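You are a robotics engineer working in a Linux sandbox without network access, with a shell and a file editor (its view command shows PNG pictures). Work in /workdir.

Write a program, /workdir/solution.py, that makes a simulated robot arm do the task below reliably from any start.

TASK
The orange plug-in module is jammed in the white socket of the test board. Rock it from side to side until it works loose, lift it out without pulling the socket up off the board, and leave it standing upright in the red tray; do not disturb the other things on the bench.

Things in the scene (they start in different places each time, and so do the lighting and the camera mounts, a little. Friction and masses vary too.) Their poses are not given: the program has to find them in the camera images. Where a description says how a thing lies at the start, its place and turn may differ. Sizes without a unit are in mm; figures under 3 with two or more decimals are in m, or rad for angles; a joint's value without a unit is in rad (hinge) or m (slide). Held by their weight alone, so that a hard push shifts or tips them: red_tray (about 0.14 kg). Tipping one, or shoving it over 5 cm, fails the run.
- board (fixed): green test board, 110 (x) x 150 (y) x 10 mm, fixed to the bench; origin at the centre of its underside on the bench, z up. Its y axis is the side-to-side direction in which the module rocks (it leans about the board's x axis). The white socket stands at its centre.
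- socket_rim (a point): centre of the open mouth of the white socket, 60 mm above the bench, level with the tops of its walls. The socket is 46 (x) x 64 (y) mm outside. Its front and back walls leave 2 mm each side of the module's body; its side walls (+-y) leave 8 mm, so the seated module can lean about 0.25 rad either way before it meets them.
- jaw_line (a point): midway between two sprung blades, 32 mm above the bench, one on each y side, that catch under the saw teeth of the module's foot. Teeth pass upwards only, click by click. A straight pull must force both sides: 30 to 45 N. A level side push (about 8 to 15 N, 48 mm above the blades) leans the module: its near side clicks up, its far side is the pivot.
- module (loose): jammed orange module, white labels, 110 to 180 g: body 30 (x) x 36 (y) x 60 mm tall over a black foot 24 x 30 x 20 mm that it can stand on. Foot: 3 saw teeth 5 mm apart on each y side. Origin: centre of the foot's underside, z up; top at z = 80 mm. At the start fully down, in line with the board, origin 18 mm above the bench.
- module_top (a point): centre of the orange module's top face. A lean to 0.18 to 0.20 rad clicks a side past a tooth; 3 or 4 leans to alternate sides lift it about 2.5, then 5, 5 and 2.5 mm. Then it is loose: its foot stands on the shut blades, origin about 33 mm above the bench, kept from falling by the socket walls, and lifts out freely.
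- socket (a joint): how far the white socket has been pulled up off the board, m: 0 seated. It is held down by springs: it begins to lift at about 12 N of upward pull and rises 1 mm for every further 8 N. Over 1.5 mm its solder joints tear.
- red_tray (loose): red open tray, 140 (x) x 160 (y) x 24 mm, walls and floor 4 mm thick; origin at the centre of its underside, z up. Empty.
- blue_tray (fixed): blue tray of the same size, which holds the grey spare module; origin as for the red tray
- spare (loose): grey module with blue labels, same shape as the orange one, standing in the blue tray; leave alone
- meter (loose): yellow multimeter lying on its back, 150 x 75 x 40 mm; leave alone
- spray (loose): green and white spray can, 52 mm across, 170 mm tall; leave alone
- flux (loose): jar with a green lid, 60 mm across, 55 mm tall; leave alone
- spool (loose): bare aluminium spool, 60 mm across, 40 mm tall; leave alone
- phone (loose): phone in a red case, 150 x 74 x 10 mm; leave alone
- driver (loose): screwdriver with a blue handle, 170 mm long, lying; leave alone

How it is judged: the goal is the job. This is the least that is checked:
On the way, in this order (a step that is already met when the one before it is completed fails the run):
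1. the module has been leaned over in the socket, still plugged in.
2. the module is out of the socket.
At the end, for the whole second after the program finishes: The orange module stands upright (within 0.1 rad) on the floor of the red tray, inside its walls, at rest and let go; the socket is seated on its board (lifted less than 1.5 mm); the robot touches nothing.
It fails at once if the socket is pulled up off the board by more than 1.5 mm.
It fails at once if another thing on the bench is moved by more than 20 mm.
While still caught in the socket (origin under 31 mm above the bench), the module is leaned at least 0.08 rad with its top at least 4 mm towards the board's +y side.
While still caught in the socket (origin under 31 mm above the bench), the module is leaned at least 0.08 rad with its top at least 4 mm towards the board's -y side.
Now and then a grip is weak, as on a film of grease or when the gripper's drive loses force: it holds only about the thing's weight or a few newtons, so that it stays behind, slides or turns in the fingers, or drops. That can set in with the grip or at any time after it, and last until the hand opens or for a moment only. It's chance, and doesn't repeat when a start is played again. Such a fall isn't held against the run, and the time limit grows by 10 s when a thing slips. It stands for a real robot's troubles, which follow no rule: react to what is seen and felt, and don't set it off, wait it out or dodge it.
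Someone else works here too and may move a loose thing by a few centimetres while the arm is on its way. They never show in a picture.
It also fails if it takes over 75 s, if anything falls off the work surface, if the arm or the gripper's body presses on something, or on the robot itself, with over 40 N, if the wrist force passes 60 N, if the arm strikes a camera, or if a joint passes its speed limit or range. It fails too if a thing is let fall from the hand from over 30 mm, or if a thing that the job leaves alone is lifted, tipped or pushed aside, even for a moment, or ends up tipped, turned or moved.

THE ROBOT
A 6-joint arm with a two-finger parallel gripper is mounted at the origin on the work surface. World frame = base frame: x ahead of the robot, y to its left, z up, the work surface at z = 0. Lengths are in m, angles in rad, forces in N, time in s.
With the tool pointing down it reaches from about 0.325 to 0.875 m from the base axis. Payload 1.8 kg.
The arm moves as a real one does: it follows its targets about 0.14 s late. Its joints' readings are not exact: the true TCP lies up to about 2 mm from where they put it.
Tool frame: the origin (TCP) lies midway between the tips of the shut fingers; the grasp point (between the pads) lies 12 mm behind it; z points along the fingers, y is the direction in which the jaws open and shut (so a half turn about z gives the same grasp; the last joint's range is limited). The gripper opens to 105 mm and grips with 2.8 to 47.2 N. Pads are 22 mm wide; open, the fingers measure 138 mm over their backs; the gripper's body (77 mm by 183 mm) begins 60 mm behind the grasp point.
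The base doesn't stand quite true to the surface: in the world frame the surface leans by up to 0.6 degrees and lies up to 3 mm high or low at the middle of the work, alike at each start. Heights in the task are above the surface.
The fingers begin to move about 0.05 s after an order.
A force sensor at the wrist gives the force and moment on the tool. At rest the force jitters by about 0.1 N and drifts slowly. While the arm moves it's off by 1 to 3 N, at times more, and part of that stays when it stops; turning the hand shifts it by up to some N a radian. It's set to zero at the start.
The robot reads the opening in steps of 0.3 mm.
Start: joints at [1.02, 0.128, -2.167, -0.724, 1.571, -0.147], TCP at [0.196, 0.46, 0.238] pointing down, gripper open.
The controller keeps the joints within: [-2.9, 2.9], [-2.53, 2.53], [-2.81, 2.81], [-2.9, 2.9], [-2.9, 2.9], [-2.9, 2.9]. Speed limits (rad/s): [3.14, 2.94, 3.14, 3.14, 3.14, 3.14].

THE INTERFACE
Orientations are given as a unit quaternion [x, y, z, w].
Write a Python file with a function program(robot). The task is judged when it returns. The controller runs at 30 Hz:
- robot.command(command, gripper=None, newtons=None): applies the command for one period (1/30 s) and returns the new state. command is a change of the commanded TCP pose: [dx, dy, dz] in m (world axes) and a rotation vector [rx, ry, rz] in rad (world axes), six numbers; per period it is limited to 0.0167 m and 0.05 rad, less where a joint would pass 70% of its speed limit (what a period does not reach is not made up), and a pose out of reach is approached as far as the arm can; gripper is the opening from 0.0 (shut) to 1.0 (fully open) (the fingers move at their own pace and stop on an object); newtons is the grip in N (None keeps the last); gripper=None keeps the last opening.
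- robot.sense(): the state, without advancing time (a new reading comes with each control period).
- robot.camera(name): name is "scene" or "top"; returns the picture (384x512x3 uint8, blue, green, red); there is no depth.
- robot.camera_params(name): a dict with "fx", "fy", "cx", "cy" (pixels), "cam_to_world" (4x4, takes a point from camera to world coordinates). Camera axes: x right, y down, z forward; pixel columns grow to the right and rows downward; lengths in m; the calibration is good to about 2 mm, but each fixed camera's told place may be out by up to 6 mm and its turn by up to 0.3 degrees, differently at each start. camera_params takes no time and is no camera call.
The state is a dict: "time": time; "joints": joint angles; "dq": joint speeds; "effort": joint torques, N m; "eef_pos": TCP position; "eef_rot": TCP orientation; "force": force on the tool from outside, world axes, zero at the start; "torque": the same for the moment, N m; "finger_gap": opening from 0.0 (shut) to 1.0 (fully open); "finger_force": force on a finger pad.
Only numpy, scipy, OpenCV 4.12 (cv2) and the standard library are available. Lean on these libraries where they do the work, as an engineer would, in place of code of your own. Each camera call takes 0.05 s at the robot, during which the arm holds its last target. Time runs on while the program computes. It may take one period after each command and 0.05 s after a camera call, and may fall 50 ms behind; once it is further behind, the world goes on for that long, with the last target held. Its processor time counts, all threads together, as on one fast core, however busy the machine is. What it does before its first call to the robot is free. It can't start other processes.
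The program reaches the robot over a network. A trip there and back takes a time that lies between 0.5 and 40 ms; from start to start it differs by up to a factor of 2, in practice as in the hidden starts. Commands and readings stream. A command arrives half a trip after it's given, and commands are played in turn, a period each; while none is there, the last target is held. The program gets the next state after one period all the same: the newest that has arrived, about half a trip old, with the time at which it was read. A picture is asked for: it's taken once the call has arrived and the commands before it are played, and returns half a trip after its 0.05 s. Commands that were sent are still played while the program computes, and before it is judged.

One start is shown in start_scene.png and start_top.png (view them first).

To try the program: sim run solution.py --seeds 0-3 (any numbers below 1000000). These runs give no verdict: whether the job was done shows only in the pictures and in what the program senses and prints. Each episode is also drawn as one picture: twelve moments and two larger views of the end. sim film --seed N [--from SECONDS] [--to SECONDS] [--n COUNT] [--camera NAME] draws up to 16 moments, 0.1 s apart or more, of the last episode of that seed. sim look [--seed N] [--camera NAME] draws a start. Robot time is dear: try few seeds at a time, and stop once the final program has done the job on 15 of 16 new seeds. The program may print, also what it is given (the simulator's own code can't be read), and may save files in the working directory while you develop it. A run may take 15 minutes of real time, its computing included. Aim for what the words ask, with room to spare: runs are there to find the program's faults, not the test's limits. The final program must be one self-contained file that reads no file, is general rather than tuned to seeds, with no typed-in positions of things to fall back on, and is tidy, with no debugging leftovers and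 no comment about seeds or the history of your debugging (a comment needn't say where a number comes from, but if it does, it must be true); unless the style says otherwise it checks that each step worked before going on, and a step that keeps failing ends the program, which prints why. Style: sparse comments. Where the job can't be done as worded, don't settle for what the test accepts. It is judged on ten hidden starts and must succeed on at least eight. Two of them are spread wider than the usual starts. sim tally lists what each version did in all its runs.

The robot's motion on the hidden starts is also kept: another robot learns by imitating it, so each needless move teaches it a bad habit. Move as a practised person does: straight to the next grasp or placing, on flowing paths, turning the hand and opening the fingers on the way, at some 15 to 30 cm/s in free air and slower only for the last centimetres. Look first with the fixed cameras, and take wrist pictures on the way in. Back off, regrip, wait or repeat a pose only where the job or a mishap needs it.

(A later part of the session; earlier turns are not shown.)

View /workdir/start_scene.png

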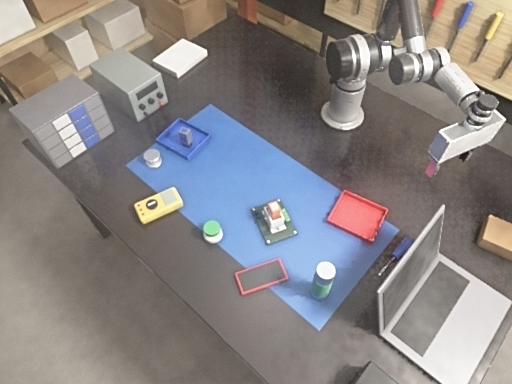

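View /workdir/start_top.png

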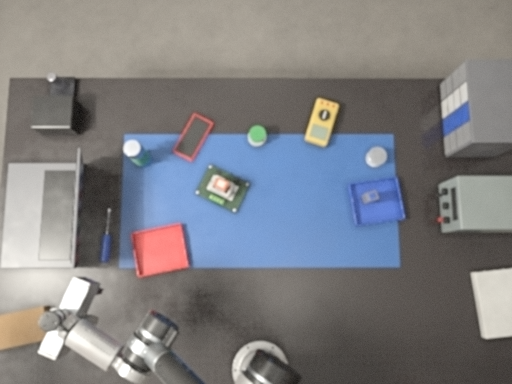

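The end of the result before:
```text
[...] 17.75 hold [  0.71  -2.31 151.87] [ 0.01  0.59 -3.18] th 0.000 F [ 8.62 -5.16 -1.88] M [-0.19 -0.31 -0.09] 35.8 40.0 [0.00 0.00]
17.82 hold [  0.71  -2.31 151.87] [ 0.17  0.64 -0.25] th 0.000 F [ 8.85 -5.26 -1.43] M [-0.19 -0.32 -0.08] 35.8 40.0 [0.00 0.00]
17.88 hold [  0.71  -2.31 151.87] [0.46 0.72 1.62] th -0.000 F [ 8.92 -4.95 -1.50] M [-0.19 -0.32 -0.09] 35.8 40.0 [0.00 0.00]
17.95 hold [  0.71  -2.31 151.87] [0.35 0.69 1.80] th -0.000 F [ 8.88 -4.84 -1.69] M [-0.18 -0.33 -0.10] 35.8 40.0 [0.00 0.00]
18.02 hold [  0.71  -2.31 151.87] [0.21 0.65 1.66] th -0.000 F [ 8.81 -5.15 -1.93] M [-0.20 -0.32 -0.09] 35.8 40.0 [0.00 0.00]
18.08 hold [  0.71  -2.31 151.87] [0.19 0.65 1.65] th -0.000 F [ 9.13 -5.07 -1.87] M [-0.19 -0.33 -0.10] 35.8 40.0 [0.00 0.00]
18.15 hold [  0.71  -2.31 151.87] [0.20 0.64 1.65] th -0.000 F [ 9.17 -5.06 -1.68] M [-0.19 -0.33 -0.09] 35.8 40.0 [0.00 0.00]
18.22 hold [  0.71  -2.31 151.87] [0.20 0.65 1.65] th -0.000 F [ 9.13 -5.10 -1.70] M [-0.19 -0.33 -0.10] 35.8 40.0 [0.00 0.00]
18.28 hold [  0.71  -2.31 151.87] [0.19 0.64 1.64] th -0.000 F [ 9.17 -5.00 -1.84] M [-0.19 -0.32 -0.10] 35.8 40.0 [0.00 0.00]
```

View /workdir/pics/film_17_0.png

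```bash
cd /workdir; python3 -c "import matplotlib; print(matplotlib.__version__)"; sim film --seed 0 --from 9 --to 16 --n 8 --camera wrist; sim tally; python3 - <<'E'
import pickle,numpy as np
np.set_printoptions(precision=4,suppress=True,linewidth=200,floatmode='fixed')
L=pickle.load(open('logs/e1.pkl','rb'))['L']
for s in L[260:400:3]: print('%.2f'%s['time'],s['joints'],s['dq'].round(2),s['effort'].round(1))
E
```

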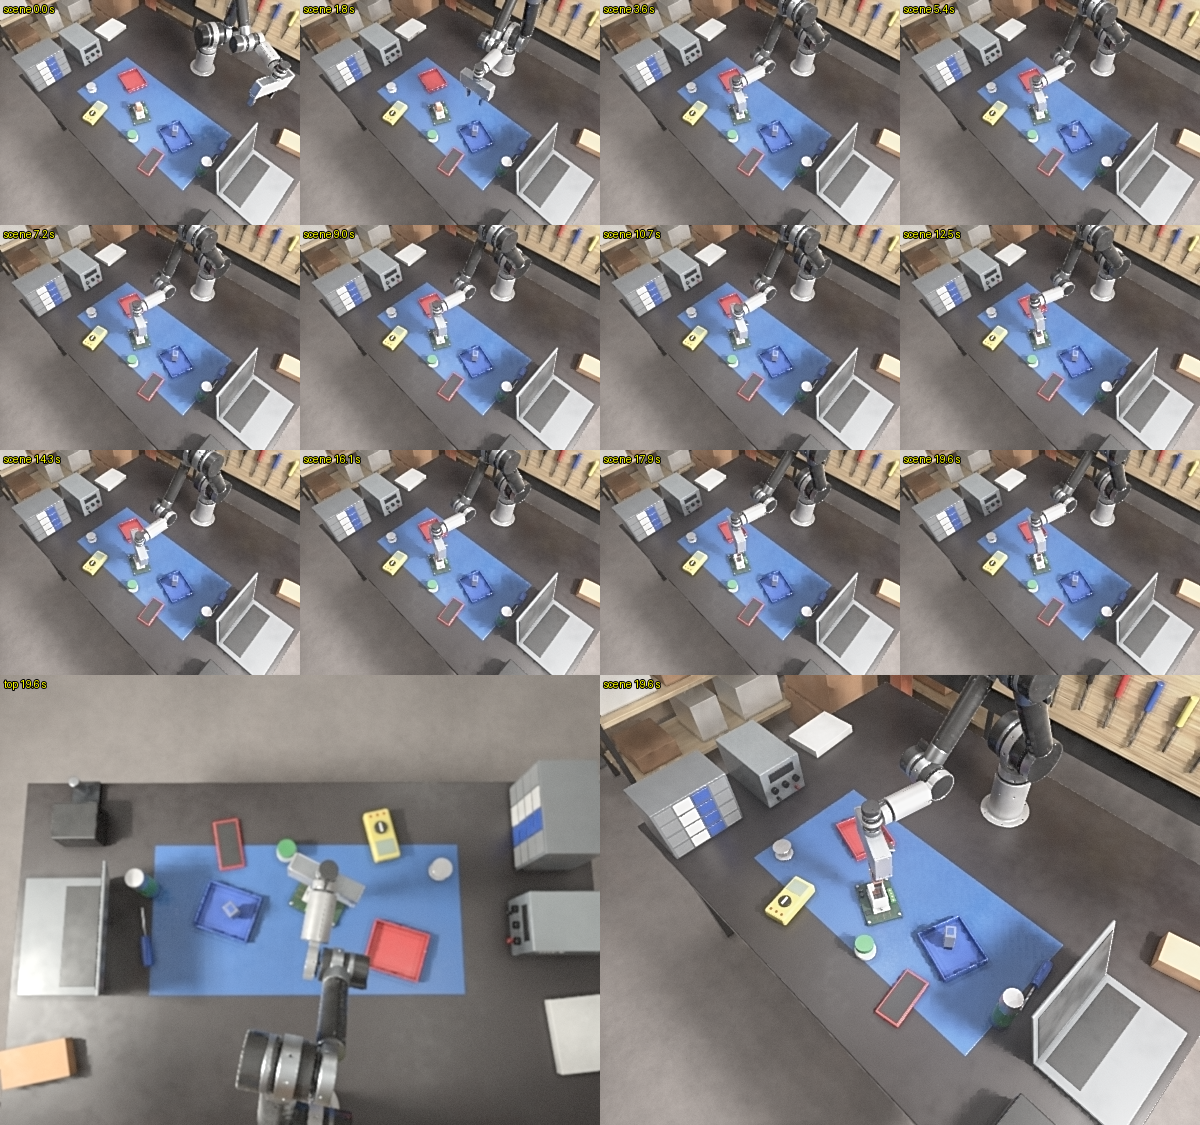

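```text
version 1, grab.py: 2 runs, on seeds 0-1; peak wrist force 0 N, highest fall 0 mm, largest shift of a thing to be left alone 0 mm
version 2, grab.py: 14 runs, on seeds 2-15; peak wrist force 0 N, highest fall 0 mm, largest shift of a thing to be left alone 0 mm
version 3, e1.py: 1 runs, on seeds 0; peak wrist force 25 N, highest fall 0 mm, largest shift of a thing to be left alone 0 mm
The program as it stands hasn't run.
8.75 [-0.1875  0.6859 -2.0431 -1.1589  1.5673  0.2964] [-0.0000 -0.0000  0.0000 -0.0000 -0.0000  0.0000] [ 10.8000 -37.5000  17.3000  -4.1000   1.0000  -0.1000]
8.85 [-0.1875  0.6859 -2.0431 -1.1589  1.5673  0.2963] [-0.0000  0.0000 -0.0000  0.0000  0.0000 -0.0000] [ 11.7000 -37.1000  17.5000  -4.0000   0.8000  -0.0000]
8.95 [-0.1873  0.6859 -2.0431 -1.1589  1.5667  0.2964] [ 0.0200 -0.0000  0.0000  0.0100 -0.0400  0.0000] [ 15.9000 -37.5000  20.5000  -2.4000  -0.5000   0.5000]
9.05 [-0.1832  0.6858 -2.0402 -1.1538  1.5574  0.3000] [ 0.0600 -0.0000  0.0600  0.1000 -0.1400  0.0600] [ 14.1000 -40.5000  20.3000  -1.6000  -1.0000   0.7000]
9.15 [-0.1756  0.6856 -2.0333 -1.1419  1.5405  0.3071] [ 0.0900 -0.0000  0.0800  0.1400 -0.1900  0.0800] [ 13.2000 -45.1000  19.3000  -0.9000  -1.1000   0.7000]
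9.25 [-0.1662  0.6847 -2.0250 -1.1258  1.5198  0.3163] [ 0.1000 -0.0100  0.0900  0.1900 -0.2200  0.1000] [ 13.1000 -43.7000  19.4000  -0.9000  -1.3000   0.8000]
9.35 [-0.1556  0.6833 -2.0155 -1.1057  1.4965  0.3275] [ 0.1100 -0.0100  0.1000  0.2200 -0.2400  0.1200] [ 12.7000 -45.8000  18.9000  -0.8000  -1.7000   0.7000]
9.45 [-0.1444  0.6823 -2.0048 -1.0833  1.4712  0.3396] [ 0.1100 -0.0100  0.1100  0.2300 -0.2700  0.1800] [ 12.0000 -47.1000  18.4000  -0.8000  -2.1000   0.7000]
9.55 [-0.1333  0.6817 -1.9937 -1.0607  1.4436  0.3520] [ 0.1000 -0.0100  0.1000  0.2200 -0.3500  0.1100] [ 11.7000 -47.4000  18.3000  -0.8000  -1.0000   0.7000]
9.65 [-0.1233  0.6814 -1.9831 -1.0395  1.4179  0.3631] [ 0.0900 -0.0000  0.1000  0.2000 -0.2300  0.1000] [ 12.2000 -45.0000  18.8000  -0.8000  -0.4000   0.7000]
9.75 [-0.1152  0.6815 -1.9740 -1.0204  1.3994  0.3730] [ 0.0700  0.0000  0.0800  0.1700 -0.1500  0.0900] [ 13.4000 -43.9000  19.3000  -1.4000  -0.7000   0.7000]
9.85 [-0.1093  0.6816 -1.9672 -1.0061  1.3862  0.3805] [ 0.0500  0.0000  0.0500  0.1100 -0.1100  0.0600] [ 13.3000 -41.1000  19.7000  -1.7000  -1.0000   0.7000]
9.95 [-0.1057  0.6816 -1.9632 -0.9982  1.3784  0.3846] [ 0.0200  0.0000  0.0200  0.0500 -0.0500  0.0200] [ 12.6000 -37.2000  20.1000  -2.1000  -1.1000   0.6000]
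10.05 [-0.1051  0.6817 -1.9625 -0.9968  1.3768  0.3853] [-0.0000  0.0000  0.0000 -0.0000  0.0000  0.0000] [ 10.5000 -33.9000  19.6000  -2.9000  -0.9000   0.5000]
10.15 [-0.1051  0.6816 -1.9625 -0.9968  1.3772  0.3853] [-0.0000  0.0000  0.0000  0.0000  0.0200 -0.0000] [  0.9000 -27.6000  14.2000  -7.3000   1.1000  -0.7000]
10.25 [-0.1053  0.6818 -1.9629 -1.0006  1.3824  0.3806] [-0.0200 -0.0000 -0.0100 -0.0600  0.0900 -0.0700] [ -9.5000 -25.1000   5.6000 -10.3000   2.6000  -0.8000]
10.35 [-0.1102  0.6818 -1.9687 -1.0132  1.3951  0.3726] [-0.0700 -0.0000 -0.0800 -0.1700  0.1600 -0.1000] [ -7.8000 -24.1000   7.2000 -10.6000   3.1000  -0.8000]
10.45 [-0.1185  0.6817 -1.9778 -1.0315  1.4136  0.3626] [-0.0900 -0.0000 -0.0900 -0.2000  0.2000 -0.1100] [ -8.0000 -26.4000   6.8000 -10.3000   3.1000  -0.7000]
10.55 [-0.1283  0.6815 -1.9879 -1.0529  1.4355  0.3513] [-0.1000 -0.0000 -0.1000 -0.2200  0.2300 -0.1200] [ -9.5000 -29.9000   5.5000  -9.3000   3.0000  -0.8000]
10.65 [-0.1394  0.6813 -1.9986 -1.0759  1.4604  0.3388] [-0.1200  0.0000 -0.1100 -0.2300  0.2600 -0.1300] [-10.3000 -35.1000   3.8000  -8.3000   3.0000  -0.8000]
10.75 [-0.1516  0.6812 -2.0100 -1.0994  1.4876  0.3254] [-0.1300 -0.0000 -0.1200 -0.2400  0.2800 -0.1300] [-10.9000 -40.9000   2.1000  -7.2000   3.0000  -0.8000]
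10.85 [-0.1646  0.6808 -2.0219 -1.1223  1.5168  0.3115] [-0.1300 -0.0100 -0.1200 -0.2100  0.3000 -0.1400] [-11.3000 -42.8000   1.1000  -6.7000   2.9000  -0.8000]
10.95 [-0.1784  0.6793 -2.0345 -1.1429  1.5472  0.2973] [-0.1400 -0.0100 -0.1300 -0.2000  0.3000 -0.1400] [-11.2000 -41.7000   1.1000  -6.8000   2.8000  -0.8000]
11.05 [-0.1924  0.6783 -2.0460 -1.1637  1.5799  0.2827] [-0.1400 -0.0000 -0.1200 -0.2000  0.3100 -0.1400] [-11.3000 -43.1000  -0.1000  -6.4000   2.1000  -0.8000]
11.15 [-0.2065  0.6783 -2.0571 -1.1828  1.6105  0.2691] [-0.1400  0.0000 -0.1100 -0.1800  0.3000 -0.1400] [-11.4000 -42.2000  -0.1000  -6.5000   2.1000  -0.7000]
11.25 [-0.2211  0.6783 -2.0691 -1.2022  1.6422  0.2545] [-0.1600  0.0000 -0.1300 -0.2100  0.3300 -0.1400] [-12.8000 -39.0000  -1.1000  -6.5000   2.1000  -0.7000]
11.35 [-0.2372  0.6784 -2.0817 -1.2215  1.6743  0.2413] [-0.1500  0.0000 -0.1100 -0.1600  0.3000 -0.1200] [-11.4000 -33.1000  -0.7000  -6.2000   1.3000  -0.6000]
11.45 [-0.2503  0.6785 -2.0907 -1.2345  1.7015  0.2303] [-0.1200 -0.0100 -0.0800 -0.1300  0.2900 -0.1000] [-12.6000 -25.9000  -0.2000  -7.1000   1.0000  -0.7000]
11.55 [-0.2604  0.6785 -2.0979 -1.2458  1.7268  0.2213] [-0.0900  0.0000 -0.0600 -0.0900  0.2000 -0.0900] [-14.4000 -17.9000   1.1000  -7.6000   0.2000  -0.7000]
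11.65 [-0.2688  0.6787 -2.1037 -1.2544  1.7453  0.2133] [-0.0800  0.0100 -0.0500 -0.0800  0.1700 -0.0700] [-13.8000 -13.5000   1.8000  -8.3000   0.6000  -0.7000]
11.75 [-0.2754  0.6809 -2.1077 -1.2622  1.7601  0.2075] [-0.0500  0.0300 -0.0300 -0.0700  0.1300 -0.0500] [-13.3000 -16.4000   2.0000  -8.3000   0.6000  -0.8000]
11.85 [-0.2797  0.6832 -2.1101 -1.2686  1.7704  0.2038] [-0.0300  0.0200 -0.0200 -0.0500  0.0800 -0.0300] [-13.0000 -15.9000   2.1000  -7.9000   0.6000  -0.8000]
11.95 [-0.2821  0.6851 -2.1117 -1.2743  1.7757  0.2017] [-0.0200  0.0200 -0.0100 -0.0600  0.0300 -0.0000] [-13.6000 -12.5000   2.3000  -7.3000   0.2000  -0.8000]
12.05 [-0.2824  0.6862 -2.1119 -1.2766  1.7766  0.2017] [-0.0000 -0.0000 -0.0000 -0.0000 -0.0000  0.0000] [ -8.7000 -12.0000   3.5000  -6.4000  -0.9000  -0.4000]
12.15 [-0.2824  0.6861 -2.1118 -1.2767  1.7747  0.2020] [ 0.0000 -0.0000  0.0000 -0.0000 -0.0400  0.0600] [  3.3000 -16.5000   7.2000  -4.4000  -2.9000   0.7000]
12.25 [-0.2807  0.6859 -2.1116 -1.2769  1.7668  0.2080] [ 0.0500 -0.0000  0.0100 -0.0000 -0.1200  0.0700] [  8.4000 -22.7000  13.0000  -0.9000  -4.4000   0.6000]
12.35 [-0.2732  0.6858 -2.1089 -1.2752  1.7502  0.2160] [ 0.0900 -0.0000  0.0600  0.0700 -0.1900  0.0800] [  7.4000 -34.0000  13.6000   2.3000  -4.6000   0.6000]
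12.45 [-0.2633  0.6839 -2.1019 -1.2634  1.7281  0.2256] [ 0.1100 -0.0400  0.0700  0.1600 -0.2400  0.1000] [  8.5000 -35.8000  12.3000   2.6000  -4.3000   0.6000]
12.55 [-0.2520  0.6796 -2.0943 -1.2458  1.7024  0.2365] [ 0.1200 -0.0500  0.0800  0.1800 -0.2700  0.1200] [  9.4000 -36.5000  12.2000   2.1000  -3.9000   0.7000]
12.65 [-0.2394  0.6752 -2.0854 -1.2263  1.6746  0.2489] [ 0.1300 -0.0400  0.1000  0.2000 -0.2900  0.1300] [  9.8000 -37.7000  12.2000   2.0000  -3.7000   0.7000]
12.75 [-0.2259  0.6716 -2.0750 -1.2052  1.6451  0.2621] [ 0.1400 -0.0300  0.1100  0.2100 -0.3000  0.1400] [ 10.0000 -38.6000  12.4000   1.9000  -3.6000   0.7000]
12.85 [-0.2117  0.6686 -2.0636 -1.1827  1.6146  0.2760] [ 0.1400 -0.0300  0.1200  0.2300 -0.3100  0.1400] [ 10.3000 -39.0000  12.7000   1.9000  -3.4000   0.6000]
12.95 [-0.1974  0.6659 -2.0513 -1.1593  1.5806  0.2905] [ 0.1400 -0.0200  0.1300  0.2400 -0.3200  0.1300] [ 11.3000 -37.4000  12.9000   2.0000  -2.0000   0.6000]
13.05 [-0.1834  0.6638 -2.0386 -1.1343  1.5504  0.3047] [ 0.1400 -0.0100  0.1300  0.2500 -0.3000  0.1500] [ 11.3000 -38.7000  13.3000   1.7000  -2.3000   0.7000]
13.15 [-0.1697  0.6626 -2.0257 -1.1094  1.5208  0.3190] [ 0.1300 -0.0100  0.1300  0.2400 -0.2900  0.1400] [ 11.5000 -39.8000  13.6000   1.6000  -2.3000   0.6000]
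13.25 [-0.1567  0.6620 -2.0127 -1.0849  1.4927  0.3328] [ 0.1300 -0.0000  0.1300  0.2400 -0.2800  0.1300] [ 11.4000 -40.0000  13.8000   1.6000  -2.3000   0.6000]
13.35 [-0.1446  0.6620 -2.0001 -1.0610  1.4663  0.3460] [ 0.1200  0.0000  0.1300  0.2500 -0.2700  0.1400] [ 12.3000 -40.4000  14.2000   1.8000  -2.3000   0.6000]
Traceback (most recent call last):
  File "<string>", line 1, in <module>
    import matplotlib; print(matplotlib.__version__)
    ^^^^^^^^^^^^^^^^^
ModuleNotFoundError: No module named 'matplotlib'
refused: cameras: scene, top
```

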